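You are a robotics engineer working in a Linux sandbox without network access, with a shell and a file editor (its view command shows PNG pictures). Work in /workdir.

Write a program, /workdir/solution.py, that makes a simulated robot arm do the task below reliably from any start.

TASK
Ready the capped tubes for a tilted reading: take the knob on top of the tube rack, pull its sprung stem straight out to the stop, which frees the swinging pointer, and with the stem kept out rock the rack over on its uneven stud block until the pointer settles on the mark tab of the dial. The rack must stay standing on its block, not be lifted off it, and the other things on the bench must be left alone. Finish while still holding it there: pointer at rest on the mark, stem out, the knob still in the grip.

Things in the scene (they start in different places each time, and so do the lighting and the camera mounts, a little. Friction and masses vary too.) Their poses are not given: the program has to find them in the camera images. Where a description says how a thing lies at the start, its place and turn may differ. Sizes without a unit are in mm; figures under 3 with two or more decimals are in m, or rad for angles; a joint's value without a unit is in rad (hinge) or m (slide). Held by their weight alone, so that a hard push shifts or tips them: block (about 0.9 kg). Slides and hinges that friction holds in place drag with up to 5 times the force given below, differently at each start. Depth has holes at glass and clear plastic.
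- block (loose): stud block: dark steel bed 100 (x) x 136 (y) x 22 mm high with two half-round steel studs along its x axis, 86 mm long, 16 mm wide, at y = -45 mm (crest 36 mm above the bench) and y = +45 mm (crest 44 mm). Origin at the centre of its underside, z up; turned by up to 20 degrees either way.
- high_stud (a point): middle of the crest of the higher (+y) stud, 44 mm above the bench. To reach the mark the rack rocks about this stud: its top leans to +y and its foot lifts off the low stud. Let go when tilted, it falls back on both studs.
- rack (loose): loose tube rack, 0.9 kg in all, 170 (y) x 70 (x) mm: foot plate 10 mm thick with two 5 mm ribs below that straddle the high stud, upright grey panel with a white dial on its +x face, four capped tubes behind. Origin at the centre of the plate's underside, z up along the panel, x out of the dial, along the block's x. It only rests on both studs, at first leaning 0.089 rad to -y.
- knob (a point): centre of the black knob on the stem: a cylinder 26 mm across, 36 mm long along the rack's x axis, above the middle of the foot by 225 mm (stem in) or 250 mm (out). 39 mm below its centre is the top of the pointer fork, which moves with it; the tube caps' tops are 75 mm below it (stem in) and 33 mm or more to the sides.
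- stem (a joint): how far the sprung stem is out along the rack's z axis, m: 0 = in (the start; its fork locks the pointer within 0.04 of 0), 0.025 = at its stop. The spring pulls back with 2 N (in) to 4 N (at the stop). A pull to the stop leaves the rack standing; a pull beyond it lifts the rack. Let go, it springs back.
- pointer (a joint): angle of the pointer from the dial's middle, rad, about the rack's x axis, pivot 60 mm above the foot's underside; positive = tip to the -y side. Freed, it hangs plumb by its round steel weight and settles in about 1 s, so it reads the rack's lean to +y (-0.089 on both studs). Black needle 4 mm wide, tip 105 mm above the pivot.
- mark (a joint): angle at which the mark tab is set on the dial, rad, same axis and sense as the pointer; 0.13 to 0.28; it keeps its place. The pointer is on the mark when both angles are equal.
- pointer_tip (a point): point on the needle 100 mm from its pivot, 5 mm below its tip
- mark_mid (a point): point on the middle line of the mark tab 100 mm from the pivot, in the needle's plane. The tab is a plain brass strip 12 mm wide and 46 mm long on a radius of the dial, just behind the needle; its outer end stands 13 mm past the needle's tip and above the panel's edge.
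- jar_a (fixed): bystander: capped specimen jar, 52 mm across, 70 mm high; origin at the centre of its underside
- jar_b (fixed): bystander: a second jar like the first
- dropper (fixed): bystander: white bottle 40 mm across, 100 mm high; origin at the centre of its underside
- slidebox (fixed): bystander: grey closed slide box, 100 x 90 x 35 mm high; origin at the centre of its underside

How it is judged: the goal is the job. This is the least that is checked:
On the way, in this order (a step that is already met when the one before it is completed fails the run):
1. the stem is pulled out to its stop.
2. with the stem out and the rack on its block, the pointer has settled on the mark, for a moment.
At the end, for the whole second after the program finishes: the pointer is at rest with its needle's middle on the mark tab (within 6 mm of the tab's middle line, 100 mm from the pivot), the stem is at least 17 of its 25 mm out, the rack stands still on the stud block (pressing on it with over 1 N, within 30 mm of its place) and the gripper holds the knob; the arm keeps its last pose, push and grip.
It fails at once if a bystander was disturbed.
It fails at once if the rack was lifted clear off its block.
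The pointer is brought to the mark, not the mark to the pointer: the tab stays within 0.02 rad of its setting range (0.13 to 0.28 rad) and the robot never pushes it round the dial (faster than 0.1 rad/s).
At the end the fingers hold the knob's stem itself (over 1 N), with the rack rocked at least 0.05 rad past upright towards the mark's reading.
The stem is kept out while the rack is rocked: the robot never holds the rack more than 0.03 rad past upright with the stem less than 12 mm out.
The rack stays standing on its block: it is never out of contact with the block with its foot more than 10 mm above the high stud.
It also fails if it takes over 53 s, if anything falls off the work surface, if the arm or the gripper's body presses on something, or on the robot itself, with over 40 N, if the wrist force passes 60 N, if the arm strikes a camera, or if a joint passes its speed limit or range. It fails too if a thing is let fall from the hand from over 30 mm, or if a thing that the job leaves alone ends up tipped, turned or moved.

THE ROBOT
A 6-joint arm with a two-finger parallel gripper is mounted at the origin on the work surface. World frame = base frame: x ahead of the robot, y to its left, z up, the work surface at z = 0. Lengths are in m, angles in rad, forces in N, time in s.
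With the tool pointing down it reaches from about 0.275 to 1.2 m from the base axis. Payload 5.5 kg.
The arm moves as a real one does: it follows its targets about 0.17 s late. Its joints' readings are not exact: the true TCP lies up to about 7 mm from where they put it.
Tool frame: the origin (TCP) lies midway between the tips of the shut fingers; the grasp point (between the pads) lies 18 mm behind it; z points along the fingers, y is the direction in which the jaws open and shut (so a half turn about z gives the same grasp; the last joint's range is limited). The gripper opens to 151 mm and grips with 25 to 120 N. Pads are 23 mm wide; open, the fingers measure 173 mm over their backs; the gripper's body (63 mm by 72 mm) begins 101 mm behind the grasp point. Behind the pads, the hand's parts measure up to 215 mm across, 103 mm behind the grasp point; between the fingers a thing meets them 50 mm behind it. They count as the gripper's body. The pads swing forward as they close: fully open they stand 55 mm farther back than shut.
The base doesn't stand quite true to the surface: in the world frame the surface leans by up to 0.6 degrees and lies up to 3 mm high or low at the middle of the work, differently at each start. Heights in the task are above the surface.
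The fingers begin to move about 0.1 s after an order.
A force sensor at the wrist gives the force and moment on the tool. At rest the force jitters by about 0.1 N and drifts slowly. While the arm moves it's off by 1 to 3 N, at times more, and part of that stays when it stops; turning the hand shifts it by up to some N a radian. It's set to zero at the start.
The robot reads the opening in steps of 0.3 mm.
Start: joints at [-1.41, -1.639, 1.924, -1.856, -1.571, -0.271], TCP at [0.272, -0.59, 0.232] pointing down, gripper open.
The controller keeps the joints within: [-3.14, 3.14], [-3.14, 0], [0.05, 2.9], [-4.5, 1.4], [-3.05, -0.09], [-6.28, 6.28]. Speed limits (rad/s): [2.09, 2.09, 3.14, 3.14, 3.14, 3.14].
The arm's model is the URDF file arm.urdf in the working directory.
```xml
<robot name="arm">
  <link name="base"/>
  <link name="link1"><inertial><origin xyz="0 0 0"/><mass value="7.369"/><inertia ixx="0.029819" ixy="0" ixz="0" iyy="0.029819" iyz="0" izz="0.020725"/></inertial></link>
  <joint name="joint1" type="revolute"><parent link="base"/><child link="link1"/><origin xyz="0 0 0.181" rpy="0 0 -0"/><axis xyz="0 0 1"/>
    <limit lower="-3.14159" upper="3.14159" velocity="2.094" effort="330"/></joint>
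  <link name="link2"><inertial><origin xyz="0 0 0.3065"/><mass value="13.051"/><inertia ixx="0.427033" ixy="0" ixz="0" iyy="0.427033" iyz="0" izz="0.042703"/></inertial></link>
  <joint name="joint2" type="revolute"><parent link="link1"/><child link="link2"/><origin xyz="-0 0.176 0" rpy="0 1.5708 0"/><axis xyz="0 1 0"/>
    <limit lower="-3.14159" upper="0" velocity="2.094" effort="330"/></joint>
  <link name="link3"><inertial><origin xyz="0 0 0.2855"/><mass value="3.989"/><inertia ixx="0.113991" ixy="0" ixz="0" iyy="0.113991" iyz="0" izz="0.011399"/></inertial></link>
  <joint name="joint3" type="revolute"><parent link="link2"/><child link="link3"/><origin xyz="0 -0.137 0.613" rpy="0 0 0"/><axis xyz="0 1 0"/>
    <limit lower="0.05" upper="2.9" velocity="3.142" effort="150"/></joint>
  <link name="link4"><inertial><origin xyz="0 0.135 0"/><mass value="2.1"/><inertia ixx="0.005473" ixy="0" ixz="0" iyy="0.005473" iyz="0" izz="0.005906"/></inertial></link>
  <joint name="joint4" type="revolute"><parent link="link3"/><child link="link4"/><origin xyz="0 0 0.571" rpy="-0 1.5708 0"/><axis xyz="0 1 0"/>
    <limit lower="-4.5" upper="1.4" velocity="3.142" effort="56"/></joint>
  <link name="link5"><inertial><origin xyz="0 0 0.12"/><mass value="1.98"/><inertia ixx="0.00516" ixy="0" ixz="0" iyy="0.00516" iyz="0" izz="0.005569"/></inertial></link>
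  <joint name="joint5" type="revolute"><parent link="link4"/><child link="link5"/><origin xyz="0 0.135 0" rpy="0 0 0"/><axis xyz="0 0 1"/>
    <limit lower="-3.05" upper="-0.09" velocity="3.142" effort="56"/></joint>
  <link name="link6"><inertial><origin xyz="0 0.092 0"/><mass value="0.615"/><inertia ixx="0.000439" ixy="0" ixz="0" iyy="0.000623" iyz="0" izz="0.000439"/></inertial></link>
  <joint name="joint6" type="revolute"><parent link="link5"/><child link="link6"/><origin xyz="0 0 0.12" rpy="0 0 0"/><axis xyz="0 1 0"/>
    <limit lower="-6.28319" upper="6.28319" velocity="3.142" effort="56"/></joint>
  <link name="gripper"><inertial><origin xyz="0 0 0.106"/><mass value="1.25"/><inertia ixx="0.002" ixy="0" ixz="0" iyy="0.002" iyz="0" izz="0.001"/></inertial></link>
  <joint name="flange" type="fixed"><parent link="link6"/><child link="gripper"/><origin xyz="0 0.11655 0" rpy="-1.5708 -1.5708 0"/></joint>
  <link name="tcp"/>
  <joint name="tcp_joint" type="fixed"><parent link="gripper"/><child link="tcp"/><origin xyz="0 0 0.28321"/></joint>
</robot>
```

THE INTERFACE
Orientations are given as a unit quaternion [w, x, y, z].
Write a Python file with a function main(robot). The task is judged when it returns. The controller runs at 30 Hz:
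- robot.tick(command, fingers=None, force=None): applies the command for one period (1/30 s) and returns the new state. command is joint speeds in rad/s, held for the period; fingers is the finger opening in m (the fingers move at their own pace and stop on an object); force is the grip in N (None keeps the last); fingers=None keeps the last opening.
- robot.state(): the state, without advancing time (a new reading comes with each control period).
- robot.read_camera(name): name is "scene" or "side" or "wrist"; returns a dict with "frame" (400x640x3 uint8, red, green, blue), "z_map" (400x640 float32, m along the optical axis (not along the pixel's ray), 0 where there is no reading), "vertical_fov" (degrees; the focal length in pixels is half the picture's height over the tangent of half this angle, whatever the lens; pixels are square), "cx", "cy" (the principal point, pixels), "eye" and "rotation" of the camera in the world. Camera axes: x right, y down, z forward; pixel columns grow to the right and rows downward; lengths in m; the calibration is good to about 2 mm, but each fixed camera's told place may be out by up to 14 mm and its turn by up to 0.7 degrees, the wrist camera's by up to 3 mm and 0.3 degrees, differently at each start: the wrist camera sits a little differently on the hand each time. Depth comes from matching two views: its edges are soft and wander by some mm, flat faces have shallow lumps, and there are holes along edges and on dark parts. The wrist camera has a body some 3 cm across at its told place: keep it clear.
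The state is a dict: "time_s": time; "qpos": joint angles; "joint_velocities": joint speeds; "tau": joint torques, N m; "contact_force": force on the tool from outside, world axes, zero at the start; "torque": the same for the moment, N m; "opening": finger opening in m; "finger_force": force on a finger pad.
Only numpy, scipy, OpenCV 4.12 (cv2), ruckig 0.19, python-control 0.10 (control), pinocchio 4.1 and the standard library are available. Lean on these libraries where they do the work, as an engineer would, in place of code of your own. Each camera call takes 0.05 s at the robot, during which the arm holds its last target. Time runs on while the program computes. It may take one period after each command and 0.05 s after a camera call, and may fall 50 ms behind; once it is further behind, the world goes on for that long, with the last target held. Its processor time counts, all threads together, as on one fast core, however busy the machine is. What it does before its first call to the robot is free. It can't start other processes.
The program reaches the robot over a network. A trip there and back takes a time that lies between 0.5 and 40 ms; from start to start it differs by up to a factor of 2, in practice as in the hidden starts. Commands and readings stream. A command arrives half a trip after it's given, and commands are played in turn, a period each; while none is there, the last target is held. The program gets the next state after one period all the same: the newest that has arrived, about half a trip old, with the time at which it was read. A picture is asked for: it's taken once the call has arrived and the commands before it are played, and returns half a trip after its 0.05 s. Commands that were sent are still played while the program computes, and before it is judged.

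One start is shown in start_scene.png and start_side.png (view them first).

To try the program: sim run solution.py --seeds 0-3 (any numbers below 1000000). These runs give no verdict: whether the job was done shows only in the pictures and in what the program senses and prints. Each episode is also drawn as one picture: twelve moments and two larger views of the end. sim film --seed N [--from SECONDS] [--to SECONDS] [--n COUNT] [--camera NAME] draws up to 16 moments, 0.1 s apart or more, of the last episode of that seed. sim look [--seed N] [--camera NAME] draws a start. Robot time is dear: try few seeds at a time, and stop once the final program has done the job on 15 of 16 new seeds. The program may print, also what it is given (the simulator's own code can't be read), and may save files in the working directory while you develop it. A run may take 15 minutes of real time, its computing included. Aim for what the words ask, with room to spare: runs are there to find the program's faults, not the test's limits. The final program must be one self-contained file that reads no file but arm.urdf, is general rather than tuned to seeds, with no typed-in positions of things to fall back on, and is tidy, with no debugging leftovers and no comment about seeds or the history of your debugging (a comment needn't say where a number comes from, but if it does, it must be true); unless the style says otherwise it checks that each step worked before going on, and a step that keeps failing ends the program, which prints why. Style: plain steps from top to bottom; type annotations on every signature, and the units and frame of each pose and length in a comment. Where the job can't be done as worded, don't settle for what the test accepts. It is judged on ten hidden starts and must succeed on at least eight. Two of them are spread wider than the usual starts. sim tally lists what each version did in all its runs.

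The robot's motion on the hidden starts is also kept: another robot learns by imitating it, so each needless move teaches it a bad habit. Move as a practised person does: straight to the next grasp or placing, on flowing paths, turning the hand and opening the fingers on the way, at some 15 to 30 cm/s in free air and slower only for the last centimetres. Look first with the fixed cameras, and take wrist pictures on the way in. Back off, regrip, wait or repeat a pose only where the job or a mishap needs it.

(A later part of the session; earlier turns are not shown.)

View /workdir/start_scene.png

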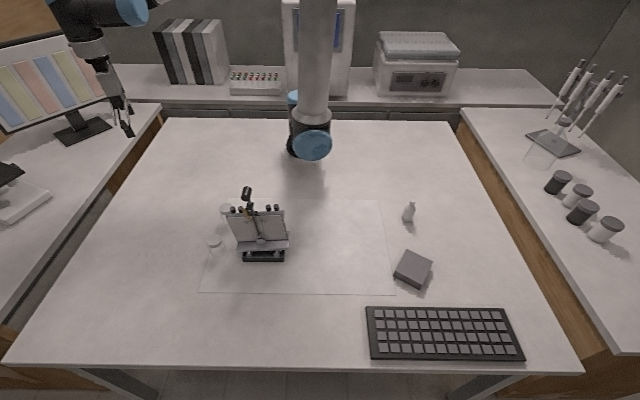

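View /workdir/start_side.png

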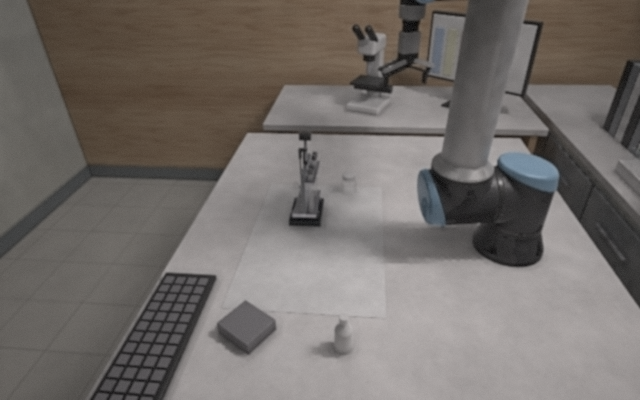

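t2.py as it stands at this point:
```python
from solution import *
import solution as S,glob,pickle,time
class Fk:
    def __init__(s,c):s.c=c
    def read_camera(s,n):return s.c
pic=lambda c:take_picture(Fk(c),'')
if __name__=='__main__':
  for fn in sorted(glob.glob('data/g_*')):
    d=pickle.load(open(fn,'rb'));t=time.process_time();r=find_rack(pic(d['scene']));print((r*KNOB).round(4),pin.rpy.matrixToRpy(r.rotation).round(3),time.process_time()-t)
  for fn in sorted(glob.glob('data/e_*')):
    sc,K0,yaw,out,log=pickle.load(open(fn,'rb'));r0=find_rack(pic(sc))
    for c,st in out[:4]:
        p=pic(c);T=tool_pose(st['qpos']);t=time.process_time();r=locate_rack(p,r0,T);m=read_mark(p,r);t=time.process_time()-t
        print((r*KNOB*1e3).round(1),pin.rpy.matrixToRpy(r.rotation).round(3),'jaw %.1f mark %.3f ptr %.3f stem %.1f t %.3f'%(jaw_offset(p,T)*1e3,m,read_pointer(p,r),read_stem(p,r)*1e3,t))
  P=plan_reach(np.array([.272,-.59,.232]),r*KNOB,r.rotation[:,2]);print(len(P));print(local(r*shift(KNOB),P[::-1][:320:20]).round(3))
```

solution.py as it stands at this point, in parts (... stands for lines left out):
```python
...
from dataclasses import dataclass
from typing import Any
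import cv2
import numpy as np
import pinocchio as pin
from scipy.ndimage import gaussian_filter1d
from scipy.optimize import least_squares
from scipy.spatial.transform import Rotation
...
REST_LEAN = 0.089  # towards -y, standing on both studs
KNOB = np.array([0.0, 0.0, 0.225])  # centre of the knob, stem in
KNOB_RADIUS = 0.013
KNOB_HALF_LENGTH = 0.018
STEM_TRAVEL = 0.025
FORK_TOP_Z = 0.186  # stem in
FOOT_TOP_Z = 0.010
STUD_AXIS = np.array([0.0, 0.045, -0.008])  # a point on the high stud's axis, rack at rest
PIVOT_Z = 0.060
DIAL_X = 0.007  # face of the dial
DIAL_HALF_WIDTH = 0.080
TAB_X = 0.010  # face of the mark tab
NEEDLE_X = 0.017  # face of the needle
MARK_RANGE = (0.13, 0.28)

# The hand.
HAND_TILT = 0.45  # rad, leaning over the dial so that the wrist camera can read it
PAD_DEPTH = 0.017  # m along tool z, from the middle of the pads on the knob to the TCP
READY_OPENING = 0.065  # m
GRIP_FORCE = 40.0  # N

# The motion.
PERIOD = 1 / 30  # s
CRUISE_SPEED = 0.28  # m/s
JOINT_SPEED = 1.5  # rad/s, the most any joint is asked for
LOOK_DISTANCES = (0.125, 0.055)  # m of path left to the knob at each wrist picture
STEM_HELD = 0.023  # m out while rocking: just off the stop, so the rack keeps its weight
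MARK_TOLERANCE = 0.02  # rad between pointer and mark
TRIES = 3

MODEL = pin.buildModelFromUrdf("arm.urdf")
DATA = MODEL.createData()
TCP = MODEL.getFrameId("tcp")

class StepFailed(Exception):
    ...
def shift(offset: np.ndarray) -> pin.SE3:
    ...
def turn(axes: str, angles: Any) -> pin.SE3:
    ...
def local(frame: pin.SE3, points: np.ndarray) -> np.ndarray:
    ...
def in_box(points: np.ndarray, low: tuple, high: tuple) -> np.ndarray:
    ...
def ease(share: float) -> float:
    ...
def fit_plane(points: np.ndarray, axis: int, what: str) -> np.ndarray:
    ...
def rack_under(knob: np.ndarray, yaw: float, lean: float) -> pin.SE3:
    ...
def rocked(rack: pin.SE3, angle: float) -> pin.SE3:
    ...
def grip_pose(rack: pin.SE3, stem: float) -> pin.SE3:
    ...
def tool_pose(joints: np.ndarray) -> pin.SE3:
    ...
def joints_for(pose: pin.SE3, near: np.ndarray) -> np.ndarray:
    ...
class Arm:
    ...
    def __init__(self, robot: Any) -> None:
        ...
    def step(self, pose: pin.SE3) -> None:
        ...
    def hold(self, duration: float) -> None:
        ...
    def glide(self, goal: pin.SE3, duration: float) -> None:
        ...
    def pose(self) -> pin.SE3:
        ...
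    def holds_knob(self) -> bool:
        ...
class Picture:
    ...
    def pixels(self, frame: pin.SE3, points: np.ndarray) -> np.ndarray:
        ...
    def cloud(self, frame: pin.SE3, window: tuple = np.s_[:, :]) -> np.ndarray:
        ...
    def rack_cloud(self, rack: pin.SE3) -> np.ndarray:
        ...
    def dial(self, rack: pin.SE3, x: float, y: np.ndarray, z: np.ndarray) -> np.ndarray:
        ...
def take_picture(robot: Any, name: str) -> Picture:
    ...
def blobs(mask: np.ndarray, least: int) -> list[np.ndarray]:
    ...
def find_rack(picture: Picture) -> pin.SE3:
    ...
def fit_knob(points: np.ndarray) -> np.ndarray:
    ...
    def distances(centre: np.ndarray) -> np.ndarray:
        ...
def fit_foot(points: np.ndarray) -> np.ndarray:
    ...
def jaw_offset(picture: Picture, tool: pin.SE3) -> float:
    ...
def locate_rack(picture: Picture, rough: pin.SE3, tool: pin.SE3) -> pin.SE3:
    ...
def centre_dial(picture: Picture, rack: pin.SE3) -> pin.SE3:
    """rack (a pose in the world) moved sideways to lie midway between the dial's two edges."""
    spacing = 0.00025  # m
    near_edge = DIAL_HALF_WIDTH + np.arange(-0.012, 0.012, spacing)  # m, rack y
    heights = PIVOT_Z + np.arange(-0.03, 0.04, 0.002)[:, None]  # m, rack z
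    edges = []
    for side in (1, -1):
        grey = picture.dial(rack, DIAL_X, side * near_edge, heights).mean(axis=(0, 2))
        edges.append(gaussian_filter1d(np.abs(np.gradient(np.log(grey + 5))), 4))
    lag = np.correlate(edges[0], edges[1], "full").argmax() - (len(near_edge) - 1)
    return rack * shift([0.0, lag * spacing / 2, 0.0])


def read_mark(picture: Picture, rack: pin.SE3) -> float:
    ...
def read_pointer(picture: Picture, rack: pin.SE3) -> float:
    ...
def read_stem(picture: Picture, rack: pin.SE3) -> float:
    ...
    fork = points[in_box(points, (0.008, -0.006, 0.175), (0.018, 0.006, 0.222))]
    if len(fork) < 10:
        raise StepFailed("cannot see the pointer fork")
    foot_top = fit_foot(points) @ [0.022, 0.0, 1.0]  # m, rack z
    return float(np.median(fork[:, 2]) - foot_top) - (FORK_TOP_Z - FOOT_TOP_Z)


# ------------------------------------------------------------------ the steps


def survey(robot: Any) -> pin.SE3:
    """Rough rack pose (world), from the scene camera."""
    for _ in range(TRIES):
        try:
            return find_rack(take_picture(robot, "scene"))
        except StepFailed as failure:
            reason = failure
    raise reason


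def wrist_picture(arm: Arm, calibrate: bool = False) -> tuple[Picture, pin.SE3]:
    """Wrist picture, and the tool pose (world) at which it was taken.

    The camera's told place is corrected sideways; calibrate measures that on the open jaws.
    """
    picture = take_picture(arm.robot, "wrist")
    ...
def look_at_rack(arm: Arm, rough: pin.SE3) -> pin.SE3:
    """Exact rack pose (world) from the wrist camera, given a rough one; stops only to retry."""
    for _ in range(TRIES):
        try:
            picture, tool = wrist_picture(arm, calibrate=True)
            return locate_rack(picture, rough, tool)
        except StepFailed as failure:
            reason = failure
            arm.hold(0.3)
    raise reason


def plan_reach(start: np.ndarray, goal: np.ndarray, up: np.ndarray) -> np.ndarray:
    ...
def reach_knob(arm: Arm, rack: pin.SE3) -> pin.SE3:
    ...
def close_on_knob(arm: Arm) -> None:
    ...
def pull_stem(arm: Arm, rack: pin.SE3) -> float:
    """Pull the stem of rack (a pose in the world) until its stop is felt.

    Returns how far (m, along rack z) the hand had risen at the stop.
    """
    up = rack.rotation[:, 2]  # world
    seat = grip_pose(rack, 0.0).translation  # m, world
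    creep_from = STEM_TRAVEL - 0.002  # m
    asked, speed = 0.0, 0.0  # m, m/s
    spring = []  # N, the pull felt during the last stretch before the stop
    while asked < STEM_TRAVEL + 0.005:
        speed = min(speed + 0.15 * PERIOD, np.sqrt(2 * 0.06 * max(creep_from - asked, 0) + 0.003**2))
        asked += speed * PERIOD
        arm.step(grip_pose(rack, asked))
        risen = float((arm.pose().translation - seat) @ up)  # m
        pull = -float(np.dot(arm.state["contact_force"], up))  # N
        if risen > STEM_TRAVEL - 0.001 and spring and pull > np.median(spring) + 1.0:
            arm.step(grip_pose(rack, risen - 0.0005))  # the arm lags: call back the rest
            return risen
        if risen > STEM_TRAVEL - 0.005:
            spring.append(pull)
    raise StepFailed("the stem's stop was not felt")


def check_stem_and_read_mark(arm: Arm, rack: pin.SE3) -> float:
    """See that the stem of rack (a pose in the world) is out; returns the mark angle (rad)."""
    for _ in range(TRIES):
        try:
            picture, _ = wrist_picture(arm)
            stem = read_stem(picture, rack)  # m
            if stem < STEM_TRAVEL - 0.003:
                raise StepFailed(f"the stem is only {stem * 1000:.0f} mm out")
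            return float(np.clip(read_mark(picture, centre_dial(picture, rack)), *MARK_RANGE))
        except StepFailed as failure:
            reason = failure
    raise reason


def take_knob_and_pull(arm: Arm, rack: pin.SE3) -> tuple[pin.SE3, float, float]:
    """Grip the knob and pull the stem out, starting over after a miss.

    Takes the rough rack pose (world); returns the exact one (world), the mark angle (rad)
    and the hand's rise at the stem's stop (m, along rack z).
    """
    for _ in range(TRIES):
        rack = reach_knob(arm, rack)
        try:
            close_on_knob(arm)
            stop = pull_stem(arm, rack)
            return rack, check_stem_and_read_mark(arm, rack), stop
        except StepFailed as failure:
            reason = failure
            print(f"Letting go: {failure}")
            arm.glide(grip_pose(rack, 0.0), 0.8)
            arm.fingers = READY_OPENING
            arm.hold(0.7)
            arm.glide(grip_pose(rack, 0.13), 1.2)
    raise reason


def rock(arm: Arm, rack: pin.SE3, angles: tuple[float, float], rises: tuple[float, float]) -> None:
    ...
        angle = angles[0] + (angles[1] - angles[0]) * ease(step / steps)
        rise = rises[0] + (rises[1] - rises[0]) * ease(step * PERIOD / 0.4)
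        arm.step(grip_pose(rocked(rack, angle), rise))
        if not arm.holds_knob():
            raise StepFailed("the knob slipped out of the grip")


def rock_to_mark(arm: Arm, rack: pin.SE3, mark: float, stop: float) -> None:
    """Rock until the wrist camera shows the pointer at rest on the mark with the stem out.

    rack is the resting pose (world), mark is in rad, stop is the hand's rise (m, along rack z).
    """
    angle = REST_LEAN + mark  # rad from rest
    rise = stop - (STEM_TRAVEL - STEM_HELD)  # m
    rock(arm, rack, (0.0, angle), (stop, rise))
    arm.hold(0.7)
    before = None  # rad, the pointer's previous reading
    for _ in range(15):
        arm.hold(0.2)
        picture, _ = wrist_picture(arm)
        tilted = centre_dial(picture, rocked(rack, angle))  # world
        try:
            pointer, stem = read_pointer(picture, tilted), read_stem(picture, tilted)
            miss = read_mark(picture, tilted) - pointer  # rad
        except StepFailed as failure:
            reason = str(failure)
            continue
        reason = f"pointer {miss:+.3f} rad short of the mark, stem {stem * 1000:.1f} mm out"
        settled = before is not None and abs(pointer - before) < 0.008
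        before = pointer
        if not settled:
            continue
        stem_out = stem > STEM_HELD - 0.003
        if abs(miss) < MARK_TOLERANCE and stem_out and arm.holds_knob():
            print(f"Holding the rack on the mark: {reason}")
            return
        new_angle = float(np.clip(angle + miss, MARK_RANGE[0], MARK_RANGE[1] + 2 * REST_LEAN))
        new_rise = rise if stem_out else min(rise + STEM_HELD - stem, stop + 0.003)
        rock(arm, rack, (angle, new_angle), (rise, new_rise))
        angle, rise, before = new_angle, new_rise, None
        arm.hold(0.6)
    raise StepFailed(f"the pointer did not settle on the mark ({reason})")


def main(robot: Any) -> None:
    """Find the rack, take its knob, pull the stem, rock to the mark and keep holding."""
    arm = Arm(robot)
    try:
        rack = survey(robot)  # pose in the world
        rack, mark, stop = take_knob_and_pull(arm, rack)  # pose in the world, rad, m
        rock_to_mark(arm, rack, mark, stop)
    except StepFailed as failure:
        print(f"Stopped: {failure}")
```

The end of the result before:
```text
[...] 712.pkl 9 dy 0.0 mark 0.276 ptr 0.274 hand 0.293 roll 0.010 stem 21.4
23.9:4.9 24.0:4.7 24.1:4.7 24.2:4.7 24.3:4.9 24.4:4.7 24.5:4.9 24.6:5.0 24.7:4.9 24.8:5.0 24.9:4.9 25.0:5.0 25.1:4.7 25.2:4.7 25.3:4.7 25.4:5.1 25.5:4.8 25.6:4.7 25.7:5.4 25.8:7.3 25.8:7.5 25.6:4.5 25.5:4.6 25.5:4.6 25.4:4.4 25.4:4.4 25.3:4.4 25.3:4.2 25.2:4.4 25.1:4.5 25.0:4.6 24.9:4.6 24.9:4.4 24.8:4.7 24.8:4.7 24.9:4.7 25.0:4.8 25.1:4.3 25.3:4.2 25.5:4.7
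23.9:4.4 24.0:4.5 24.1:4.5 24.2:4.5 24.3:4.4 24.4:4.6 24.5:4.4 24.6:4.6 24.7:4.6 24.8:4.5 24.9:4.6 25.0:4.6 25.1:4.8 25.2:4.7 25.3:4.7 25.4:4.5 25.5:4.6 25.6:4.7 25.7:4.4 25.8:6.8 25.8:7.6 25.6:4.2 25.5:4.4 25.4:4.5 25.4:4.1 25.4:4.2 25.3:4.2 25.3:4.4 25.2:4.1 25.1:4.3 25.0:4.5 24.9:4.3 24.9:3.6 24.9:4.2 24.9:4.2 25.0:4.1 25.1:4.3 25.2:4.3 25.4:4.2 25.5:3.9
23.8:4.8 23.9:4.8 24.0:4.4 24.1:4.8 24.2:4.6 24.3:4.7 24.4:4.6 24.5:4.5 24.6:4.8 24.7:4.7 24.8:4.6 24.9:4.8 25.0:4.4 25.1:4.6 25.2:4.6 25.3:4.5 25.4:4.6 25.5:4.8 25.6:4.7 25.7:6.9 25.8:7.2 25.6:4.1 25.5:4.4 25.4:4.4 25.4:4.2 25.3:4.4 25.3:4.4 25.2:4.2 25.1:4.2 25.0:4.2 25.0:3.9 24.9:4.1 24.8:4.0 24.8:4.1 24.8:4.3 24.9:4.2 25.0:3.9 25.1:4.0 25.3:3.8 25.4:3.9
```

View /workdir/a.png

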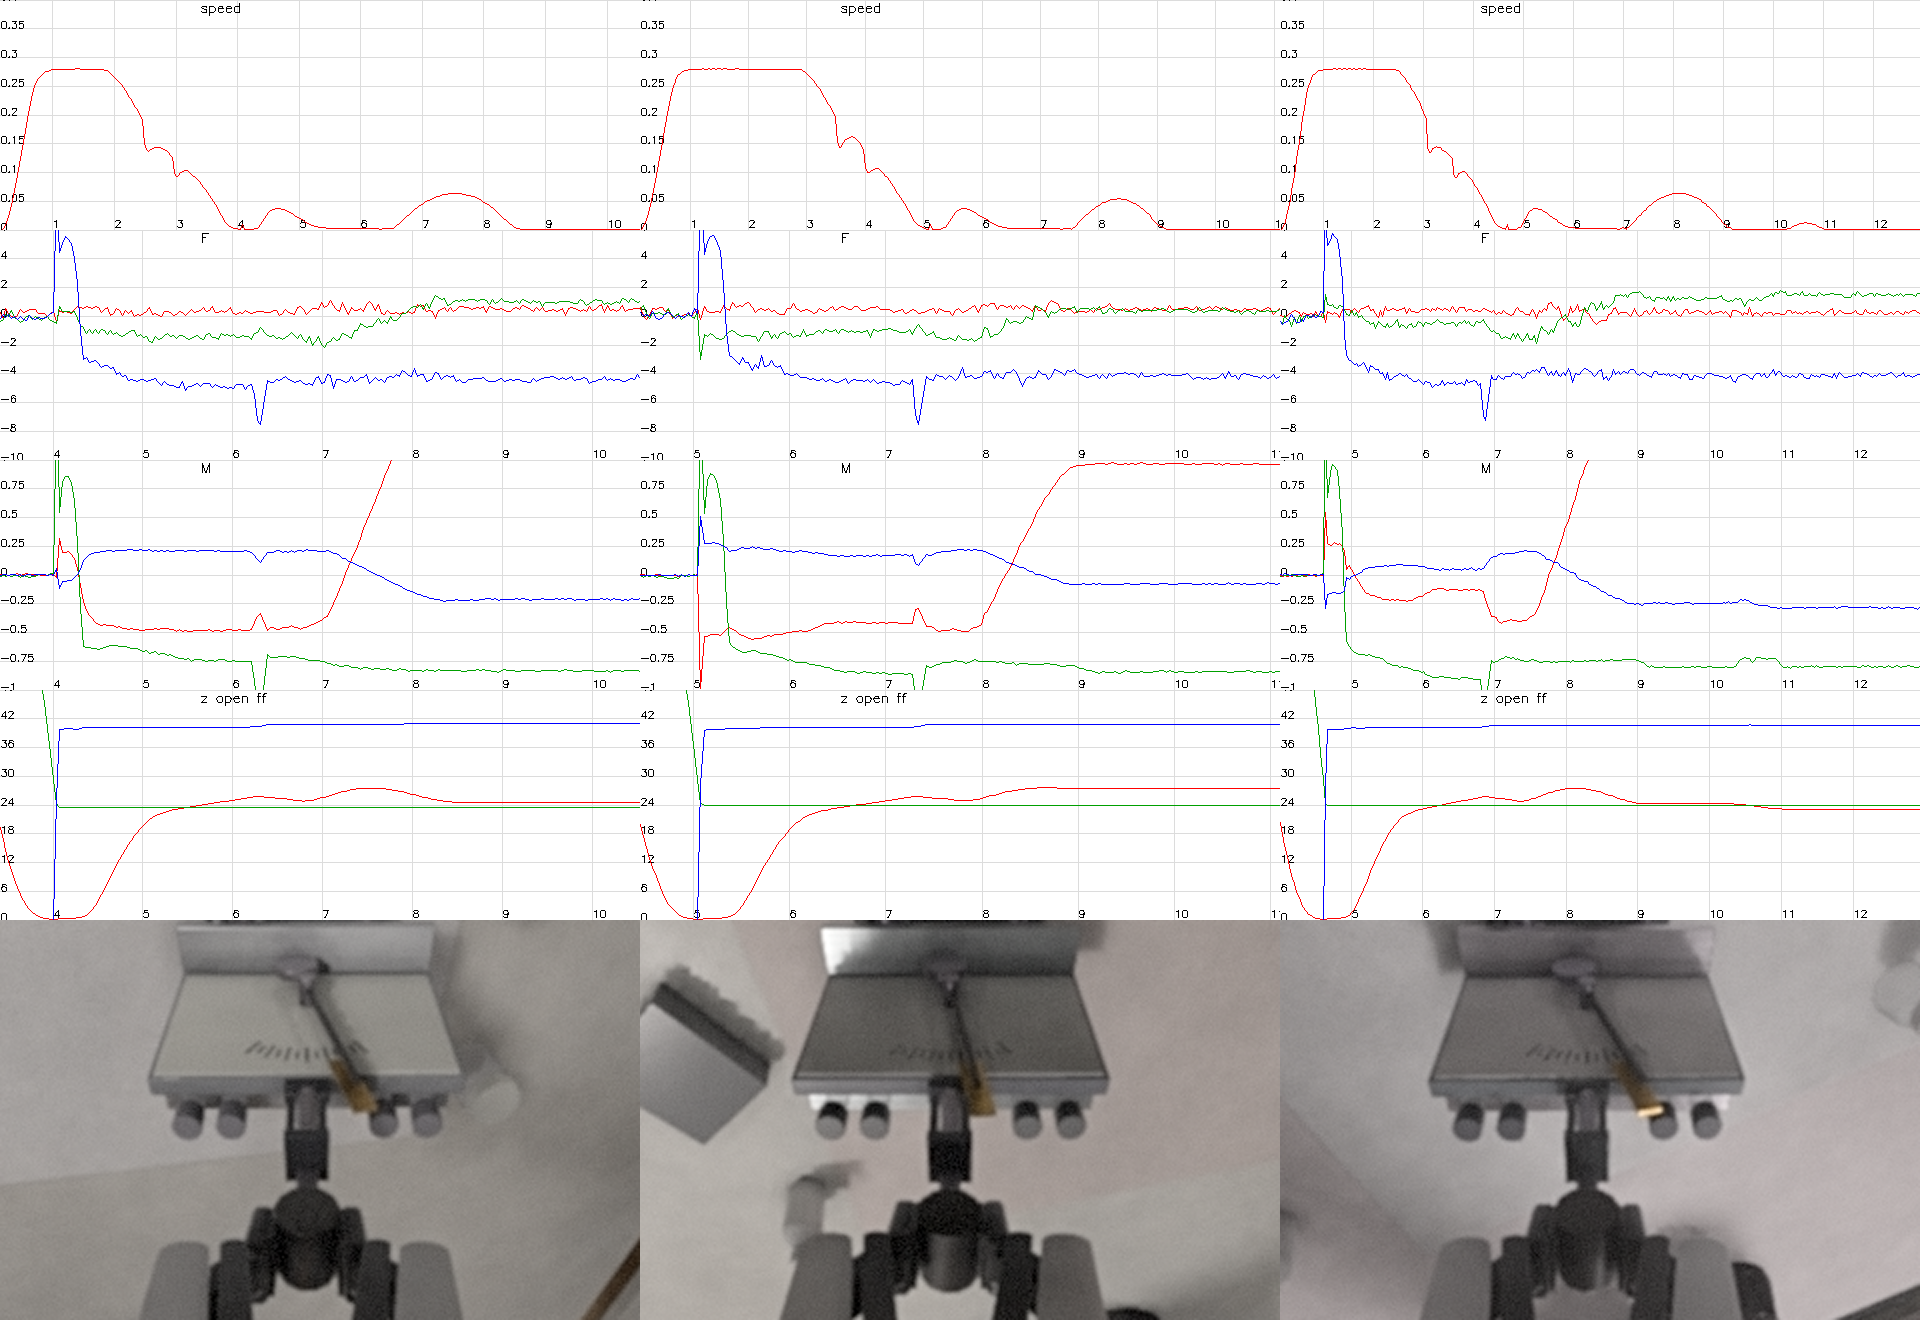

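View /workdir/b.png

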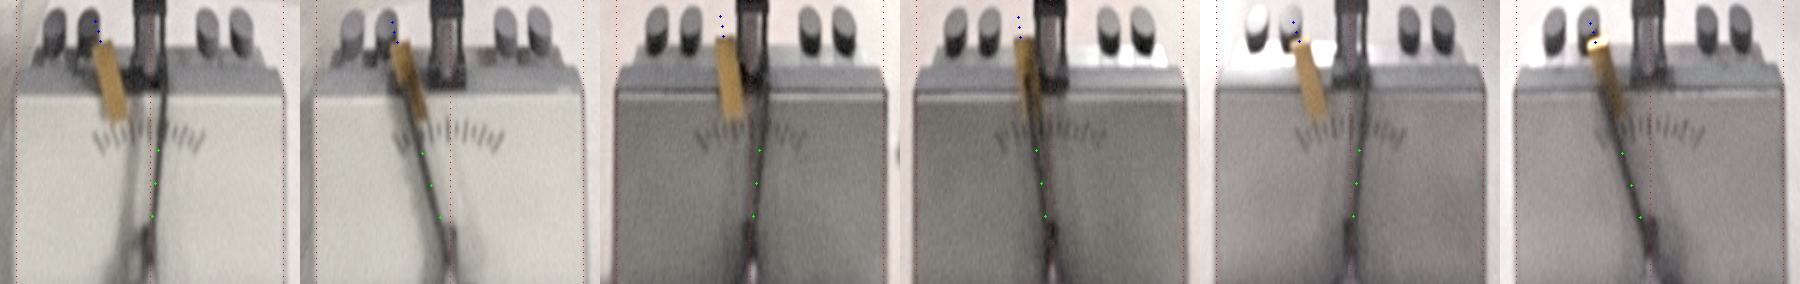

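```bash
cd /workdir; cat > t3.py <<'E'
import sys,pickle,glob
from t2 import *
def cd2(picture,rack):
    spacing=.00025;near_edge = DIAL_HALF_WIDTH + np.arange(-0.012, 0.012, spacing);heights = PIVOT_Z + np.arange(-0.03, 0.04, 0.002)[:, None];e=[];g=[]
    for side in (1,-1):
        grey = picture.dial(rack, DIAL_X, side * near_edge, heights).mean(axis=(0, 2));g.append(grey)
        e.append(np.maximum(-gaussian_filter1d(np.log(grey+5),3,order=1),0))
    lag = np.correlate(e[0], e[1], "full").argmax() - (len(near_edge) - 1)
    return rack * shift([0.0, lag * spacing / 2, 0.0]),[round(near_edge[x.argmax()]*1e3,1) for x in e]
for fn in sorted(glob.glob('old/r_*')+glob.glob('data/r_*')):
    log,pics,ev=pickle.load(open(fn,'rb'));off=[e[2] for e in ev if e[0]=='jaw_offset'][-1]
    items=[(e[3],pin.SE3(e[4][0])) for e in ev if e[0]=='read_stem'];stop=[e[2] for e in ev if e[0]=='pull_stem'][0]
    for k,(i,_) in enumerate(items[:2]):
        p=pic(pics[i][1]);T=tool_pose(pics[i][2]['qpos']);p.camera=shift(-off*T.rotation[:,1])*p.camera
        r0=T*grip_pose(pin.SE3.Identity(),stop-(.002 if k else 0)).inverse()
        r1=centre_dial(p,r0);r2,ed=cd2(p,r0);o=''
        for r in(r1,r2):o+=' | dy %.1f mark %.3f ptr %.3f'%(r0.actInv(r).translation[1]*1e3,read_mark(p,r),read_pointer(p,r))
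        print(fn[-7:],k,o,'hand %.3f roll %.3f'%(-pin.rpy.matrixToRpy(r0.rotation)[0],fit_foot(p.rack_cloud(r0))[1]),*ed)
E
python3 t3.py
```

```text
685.pkl 0  | dy 1.3 mark 0.251 ptr -0.084 | dy 0.0 mark 0.240 ptr -0.102 hand -0.082 roll -0.000 82.0 81.8
685.pkl 1  | dy 3.8 mark 0.268 ptr 0.280 | dy 2.6 mark 0.258 ptr 0.264 hand 0.259 roll 0.011 84.8 79.5
708.pkl 0  | dy -0.1 mark 0.134 ptr -0.100 | dy -0.4 mark 0.132 ptr -0.104 hand -0.093 roll -0.010 80.3 81.0
708.pkl 1  | dy 1.3 mark 0.147 ptr 0.132 | dy 1.1 mark 0.146 ptr 0.130 hand 0.130 roll -0.001 81.8 79.5
712.pkl 0  | dy 0.3 mark 0.260 ptr -0.094 | dy 0.3 mark 0.260 ptr -0.094 hand -0.081 roll -0.003 80.3 79.8
712.pkl 1  | dy 2.8 mark 0.277 ptr 0.250 | dy 2.9 mark 0.278 ptr 0.252 hand 0.268 roll 0.009 82.8 77.0
202.pkl 0  | dy 0.4 mark 0.175 ptr -0.088 | dy 0.4 mark 0.175 ptr -0.088 hand -0.079 roll 0.004 81.0 80.3
202.pkl 1  | dy 3.4 mark 0.192 ptr 0.178 | dy 3.4 mark 0.192 ptr 0.178 hand 0.178 roll 0.019 84.0 77.3
693.pkl 0  | dy 0.6 mark 0.212 ptr -0.090 | dy 0.6 mark 0.212 ptr -0.090 hand -0.092 roll 0.000 80.8 79.5
693.pkl 1  | dy 2.9 mark 0.226 ptr 0.208 | dy 3.0 mark 0.227 ptr 0.210 hand 0.203 roll 0.009 83.0 77.0
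987.pkl 0  | dy 0.5 mark 0.201 ptr -0.096 | dy 0.3 mark 0.198 ptr -0.098 hand -0.083 roll -0.005 80.0 79.5
987.pkl 1  | dy 3.0 mark 0.221 ptr 0.186 | dy 3.0 mark 0.221 ptr 0.186 hand 0.200 roll 0.009 82.8 77.0
```

```bash
cd /workdir; python3 - <<'E'
s=open('solution.py').read()
def rep(a,b):
    global s
    assert s.count(a)==1,(a,s.count(a)); s=s.replace(a,b)
def between(a,b,new):
    global s
    i=s.index(a);j=s.index(b,i);s=s[:i]+new+s[j:]
rep("        edges.append(gaussian_filter1d(np.abs(np.gradient(np.log(grey + 5))), 4))\n",
    "        darkening = -gaussian_filter1d(np.log(grey + 5), 3, order=1)  # going outwards\n        edges.append(np.maximum(darkening, 0))\n")
rep("GRIP_FORCE = 40.0  # N\n","GRIP_FORCE = 40.0  # N\nGRIP_GIVE = 0.014  # rad by which the tilted rack sags back in the pads\n")
rep("MARK_TOLERANCE = 0.02 ","MARK_TOLERANCE = 0.022 ")
rep("creep_from = STEM_TRAVEL - 0.002  # m","creep_from, creep = STEM_TRAVEL - 0.001, 0.003  # m, m/s")
rep("        speed = min(speed + 0.15 * PERIOD, np.sqrt(2 * 0.06 * max(creep_from - asked, 0) + 0.003**2))\n",
"        braking = np.sqrt(2 * 0.05 * max(creep_from - asked - speed * PERIOD, 0) + creep**2)  # m/s\n        speed = min(speed + 0.15 * PERIOD, braking)\n")
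rep("risen > STEM_TRAVEL - 0.001 and","risen > STEM_TRAVEL - 0.0005 and")
rep('''# ------------------------------------------------------------------ the steps

''','''# ------------------------------------------------------------------ the steps


@dataclass
class AtStop:
    """What was measured with the stem at its stop and the rack still on both studs."""

    rack: pin.SE3  # pose in the world
    rise: float  # m along rack z, by which the hand had risen
    stem: float  # m out, as the wrist camera reads it
    mark: float  # rad on the dial

''')
between("def check_stem_and_read_mark","    for _ in range(TRIES):\n        rack = reach",'''def inspect_at_stop(arm: Arm, rack: pin.SE3, rise: float) -> AtStop:
    """See that the stem is out and read the mark; rack is a pose (world), rise the hand's (m)."""
    for _ in range(TRIES):
        try:
            picture, _ = wrist_picture(arm)
            stem = read_stem(picture, rack)  # m
            if stem < STEM_TRAVEL - 0.004:
                raise StepFailed(f"the stem is only {stem * 1000:.0f} mm out")
            mark = read_mark(picture, centre_dial(picture, rack))  # rad
            return AtStop(rack, rise, stem, float(np.clip(mark, *MARK_RANGE)))
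        except StepFailed as failure:
            reason = failure
    raise reason


def take_knob_and_pull(arm: Arm, rack: pin.SE3) -> AtStop:
    """Grip the knob of rack (a rough pose in the world) and pull; start over after a miss."""
''')
rep("            stop = pull_stem(arm, rack)\n            return rack, check_stem_and_read_mark(arm, rack), stop\n","            rise = pull_stem(arm, rack)  # m\n            return inspect_at_stop(arm, rack, rise)\n")
between("def rock_to_mark","def main",'''def rock_to_mark(arm: Arm, stop: AtStop) -> None:
    """Rock until the wrist camera shows the pointer at rest on the mark with the stem out."""
    angle = REST_LEAN + stop.mark + GRIP_GIVE  # rad from rest
    rise = stop.rise - (STEM_TRAVEL - STEM_HELD)  # m along rack z
    rock(arm, stop.rack, (0.0, angle), (stop.rise, rise))
    arm.hold(0.7)
    before = None  # rad, the pointer's previous reading
    for _ in range(15):
        arm.hold(0.2)
        picture, _ = wrist_picture(arm)
        tilted = centre_dial(picture, rocked(stop.rack, angle))  # pose in the world
        try:
            pointer = read_pointer(picture, tilted)  # rad
            miss = read_mark(picture, tilted) - pointer  # rad
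            stem = STEM_TRAVEL + read_stem(picture, tilted) - stop.stem  # m
        except StepFailed as failure:
            report = str(failure)
            continue
        report = f"mark minus pointer {miss:+.3f} rad, stem {stem * 1000:.1f} mm out"
        settled = before is not None and abs(pointer - before) < 0.008
        before = pointer
        if not settled:
            continue
        # Short of its stop the stem cannot carry the rack, so the rack stands on the block.
        stem_right = 0.020 < stem < STEM_TRAVEL - 0.0005
        if abs(miss) < MARK_TOLERANCE and stem_right and arm.holds_knob():
            print(f"Holding the rack on the mark: {report}")
            return
        lean = np.clip(angle - REST_LEAN + miss, MARK_RANGE[0] - 0.05, MARK_RANGE[1] + 0.07)  # rad
        new_angle = REST_LEAN + float(lean)  # rad from rest
        new_rise = rise if stem_right else min(rise + STEM_HELD - stem, stop.rise + 0.002)  # m
        rock(arm, stop.rack, (angle, new_angle), (rise, new_rise))
        angle, rise, before = new_angle, new_rise, None
        arm.hold(0.6)
    raise StepFailed(f"the pointer was not seen to settle on the mark ({report})")


''')
rep('''        rack, mark, stop = take_knob_and_pull(arm, rack)  # pose in the world, rad, m
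        rock_to_mark(arm, rack, mark, stop)''','''        stop = take_knob_and_pull(arm, rack)
        rock_to_mark(arm, stop)''')
open('solution.py','w').write(s)
E
cat > t4.py <<'E'
# kinematic check over a wide spread of rack poses
from solution import *
import solution as S,itertools
q0=np.array([-1.41,-1.639,1.924,-1.856,-1.571,-.271])
class R:
    def __init__(s):s.q=q0.copy();s.Q=[];s.v=0
    def state(s):return dict(qpos=s.q,opening=.024,finger_force=40)
    def tick(s,c,**k):s.q=s.q+c/30;s.Q.append(s.q);s.v=max(s.v,abs(c).max());return s.state()
    def read_camera(s,n):return dict(rotation=[1,0,0,0],frame=np.zeros((400,640,3)),z_map=0,vertical_fov=60,eye=[0,0,0],cx=0,cy=0)
S.look_at_rack=lambda a,r:r
lo=[];hi=[]
for x,y,yaw in itertools.product((.33,.55,.8),(-.35,0,.35),(-.5,.5)):
    r=R();a=Arm(r);rack=rack_under(np.array([x,y,.265]),yaw,.089)
    reach_knob(a,rack);n=len(r.Q);rock(a,rack,(0,.39),(0,0.023));Q=np.array(r.Q);lo.append(Q.min(0));hi.append(Q.max(0))
    cl=1;cam=9
    for q in Q[:n]:
        T=tool_pose(q)
        for sy in(-1,1):
            p=rack.actInv(T*np.array([0,sy*.0325,0]))
            cl=min(cl,np.linalg.norm(np.maximum(abs(p-KNOB)-[.03,.013,.013],0)))
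    for q in Q:
        T=tool_pose(q);cam=min(cam,np.linalg.norm(T*np.array([0,0,-.42])-[1.14,.03,.82]))
    print(x,y,yaw,'t %.1f vmax %.2f clear %.3f cam %.2f'%(n/30,r.v,cl,cam),Q[-1].round(2))
print(np.min(lo,0).round(2),np.max(hi,0).round(2))
E
python3 t4.py; mv data/r_* old/; cat solution.py wrap.txt > dev.py; sim run dev.py --seeds 10-13 | grep -v drawn
```

```text
0.33 -0.35 -0.5 t 2.6 vmax 0.90 clear 0.019 cam 0.65 [-0.7  -1.68  1.89 -1.37 -1.93 -0.06]
0.33 -0.35 0.5 t 2.6 vmax 1.50 clear 0.019 cam 0.73 [-0.7  -2.15  2.29 -1.83 -2.1  -1.16]
0.33 0 -0.5 t 3.8 vmax 0.53 clear 0.019 cam 0.59 [-0.14 -1.76  1.93 -1.22 -1.67  0.46]
0.33 0 0.5 t 3.7 vmax 0.74 clear 0.019 cam 0.64 [ 0.2  -2.    2.12 -1.32 -1.96 -0.15]
0.33 0.35 -0.5 t 4.9 vmax 0.68 clear 0.019 cam 0.70 [ 0.42 -1.51  1.7  -1.26 -1.39  0.94]
0.33 0.35 0.5 t 4.9 vmax 0.82 clear 0.019 cam 0.67 [ 0.76 -1.52  1.72 -1.25 -1.72  0.37]
0.55 -0.35 -0.5 t 3.0 vmax 0.71 clear 0.019 cam 0.48 [-0.52 -1.33  1.51 -1.28 -1.85  0.12]
0.55 -0.35 0.5 t 3.0 vmax 0.91 clear 0.019 cam 0.54 [-0.45 -1.71  1.99 -1.81 -2.1  -0.86]
0.55 0 -0.5 t 3.9 vmax 0.48 clear 0.019 cam 0.39 [-0.1  -1.39  1.56 -1.21 -1.65  0.49]
0.55 0 0.5 t 3.9 vmax 0.64 clear 0.019 cam 0.43 [ 0.13 -1.64  1.86 -1.45 -1.99 -0.22]
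0.55 0.35 -0.5 t 5.1 vmax 0.54 clear 0.019 cam 0.50 [ 0.32 -1.2   1.32 -1.17 -1.43  0.85]
0.55 0.35 0.5 t 5.0 vmax 0.66 clear 0.019 cam 0.50 [ 0.58 -1.3   1.46 -1.24 -1.8   0.21]
0.8 -0.35 -0.5 t 3.7 vmax 0.69 clear 0.019 cam 0.35 [-0.4  -0.9   0.86 -1.05 -1.8   0.22]
0.8 -0.35 0.5 t 3.7 vmax 0.58 clear 0.019 cam 0.35 [-0.32 -1.3   1.54 -1.69 -2.09 -0.71]
0.8 0 -0.5 t 4.4 vmax 0.44 clear 0.019 cam 0.20 [-0.07 -0.95  0.94 -1.03 -1.63  0.51]
0.8 0 0.5 t 4.4 vmax 0.54 clear 0.019 cam 0.19 [ 0.1  -1.25  1.42 -1.42 -2.   -0.26]
0.8 0.35 -0.5 t 5.4 vmax 0.48 clear 0.019 cam 0.28 [ 0.25 -0.74  0.58 -0.89 -1.47  0.79]
0.8 0.35 0.5 t 5.4 vmax 0.56 clear 0.019 cam 0.32 [ 0.45 -0.96  0.97 -1.13 -1.86  0.09]
[-1.41 -2.15  0.58 -1.86 -2.1  -1.35] [ 0.76 -0.74  2.29 -0.89 -1.24  0.94]
seed 10: ran (11.9 s)
  peaks (forces smoothed over 0.04 s; joint_speed as a share of its limit): {'wrist_N': 7.06, 'joint_speed': 0.24}
  printed:
    Holding the rack on the mark: mark minus pointer +0.007 rad, stem 22.3 mm out
    rack@0.1 [ 625.1 -104.3  263.9][ 0.089  0.    -0.253]; offset@2.7 -0.0008; rack@2.7 [ 614.6 -121.6  270. ][ 0.084 -0.001 -0.241]; offset@3.2 -0.0005; rack@3.2 [ 614.8 -120.9  269.8][ 0.083 -0.001 -0.245]; knob@4.4 ; stem@6.5 0.0259; stem@6.5 0.0238; mark@6.5 0.1890; rock@8.3 ; pointer@9.2 0.2000; mark@9.2 0.2070; stem@9.2 0.0214; pointer@9.5 0.2000; mark@9.5 0.2070; stem@9.5 0.0211
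    data/r_1799222710_564.pkl
seed 11: ran (12.61 s)
  peaks (forces smoothed over 0.04 s; joint_speed as a share of its limit): {'wrist_N': 7.35, 'joint_speed': 0.24}
  printed:
    Holding the rack on the mark: mark minus pointer +0.005 rad, stem 21.2 mm out
    rack@0.1 [563.1  63.5 265.5][ 0.089  0.    -0.319]; offset@3.1 0.0026; rack@3.1 [559.6  68.9 265.1][ 0.075  0.001 -0.328]; offset@3.6 0.0024; rack@3.6 [560.5  69.4 265.7][ 0.078  0.001 -0.327]; knob@4.8 ; stem@6.8 0.0257; stem@6.9 0.0249; mark@6.9 0.2740; rock@9.0 ; pointer@9.9 0.2860; mark@9.9 0.2930; stem@9.9 0.0213; pointer@10.2 0.2880; mark@10.2 0.2930; stem@10.2 0.0211
    data/r_1799222711_674.pkl
seed 12: ran (12.63 s)
  peaks (forces smoothed over 0.04 s; joint_speed as a share of its limit): {'wrist_N': 7.18, 'joint_speed': 0.25}
  printed:
    Holding the rack on the mark: mark minus pointer -0.005 rad, stem 22.0 mm out
    rack@0.1 [606.5  53.5 263.8][ 0.089  0.    -0.214]; offset@3.2 0.0006; rack@3.2 [599.   45.  272.1][ 0.08   0.001 -0.224]; offset@3.6 0.0003; rack@3.6 [599.6  45.6 272. ][ 0.078  0.001 -0.226]; knob@4.9 ; stem@6.9 0.0257; stem@6.9 0.0238; mark@6.9 0.2710; rock@9.0 ; pointer@10.0 0.2960; mark@10.0 0.2920; stem@10.0 0.0204; pointer@10.2 0.2960; mark@10.2 0.2910; stem@10.2 0.0207
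    data/r_1799222709_613.pkl
seed 13: ran (12.97 s)
  peaks (forces smoothed over 0.04 s; joint_speed as a share of its limit): {'wrist_N': 7.32, 'joint_speed': 0.25}
  printed:
    Holding the rack on the mark: mark minus pointer +0.016 rad, stem 21.2 mm out
    rack@0.1 [602.3 165.  264.2][ 0.089  0.    -0.18 ]; offset@3.5 0.0028; rack@3.5 [601.4 159.9 270.2][ 0.088 -0.001 -0.167]; offset@4.0 0.0029; rack@4.0 [601.5 160.5 270.4][ 0.079 -0.001 -0.164]; knob@5.2 ; stem@7.2 0.0258; stem@7.3 0.0238; mark@7.3 0.2650; rock@9.4 ; pointer@10.3 0.2700; mark@10.3 0.2850; stem@10.3 0.0203; pointer@10.6 0.2680; mark@10.6 0.2840; stem@10.6 0.0200
    data/r_1799222711_210.pkl
4 run
```

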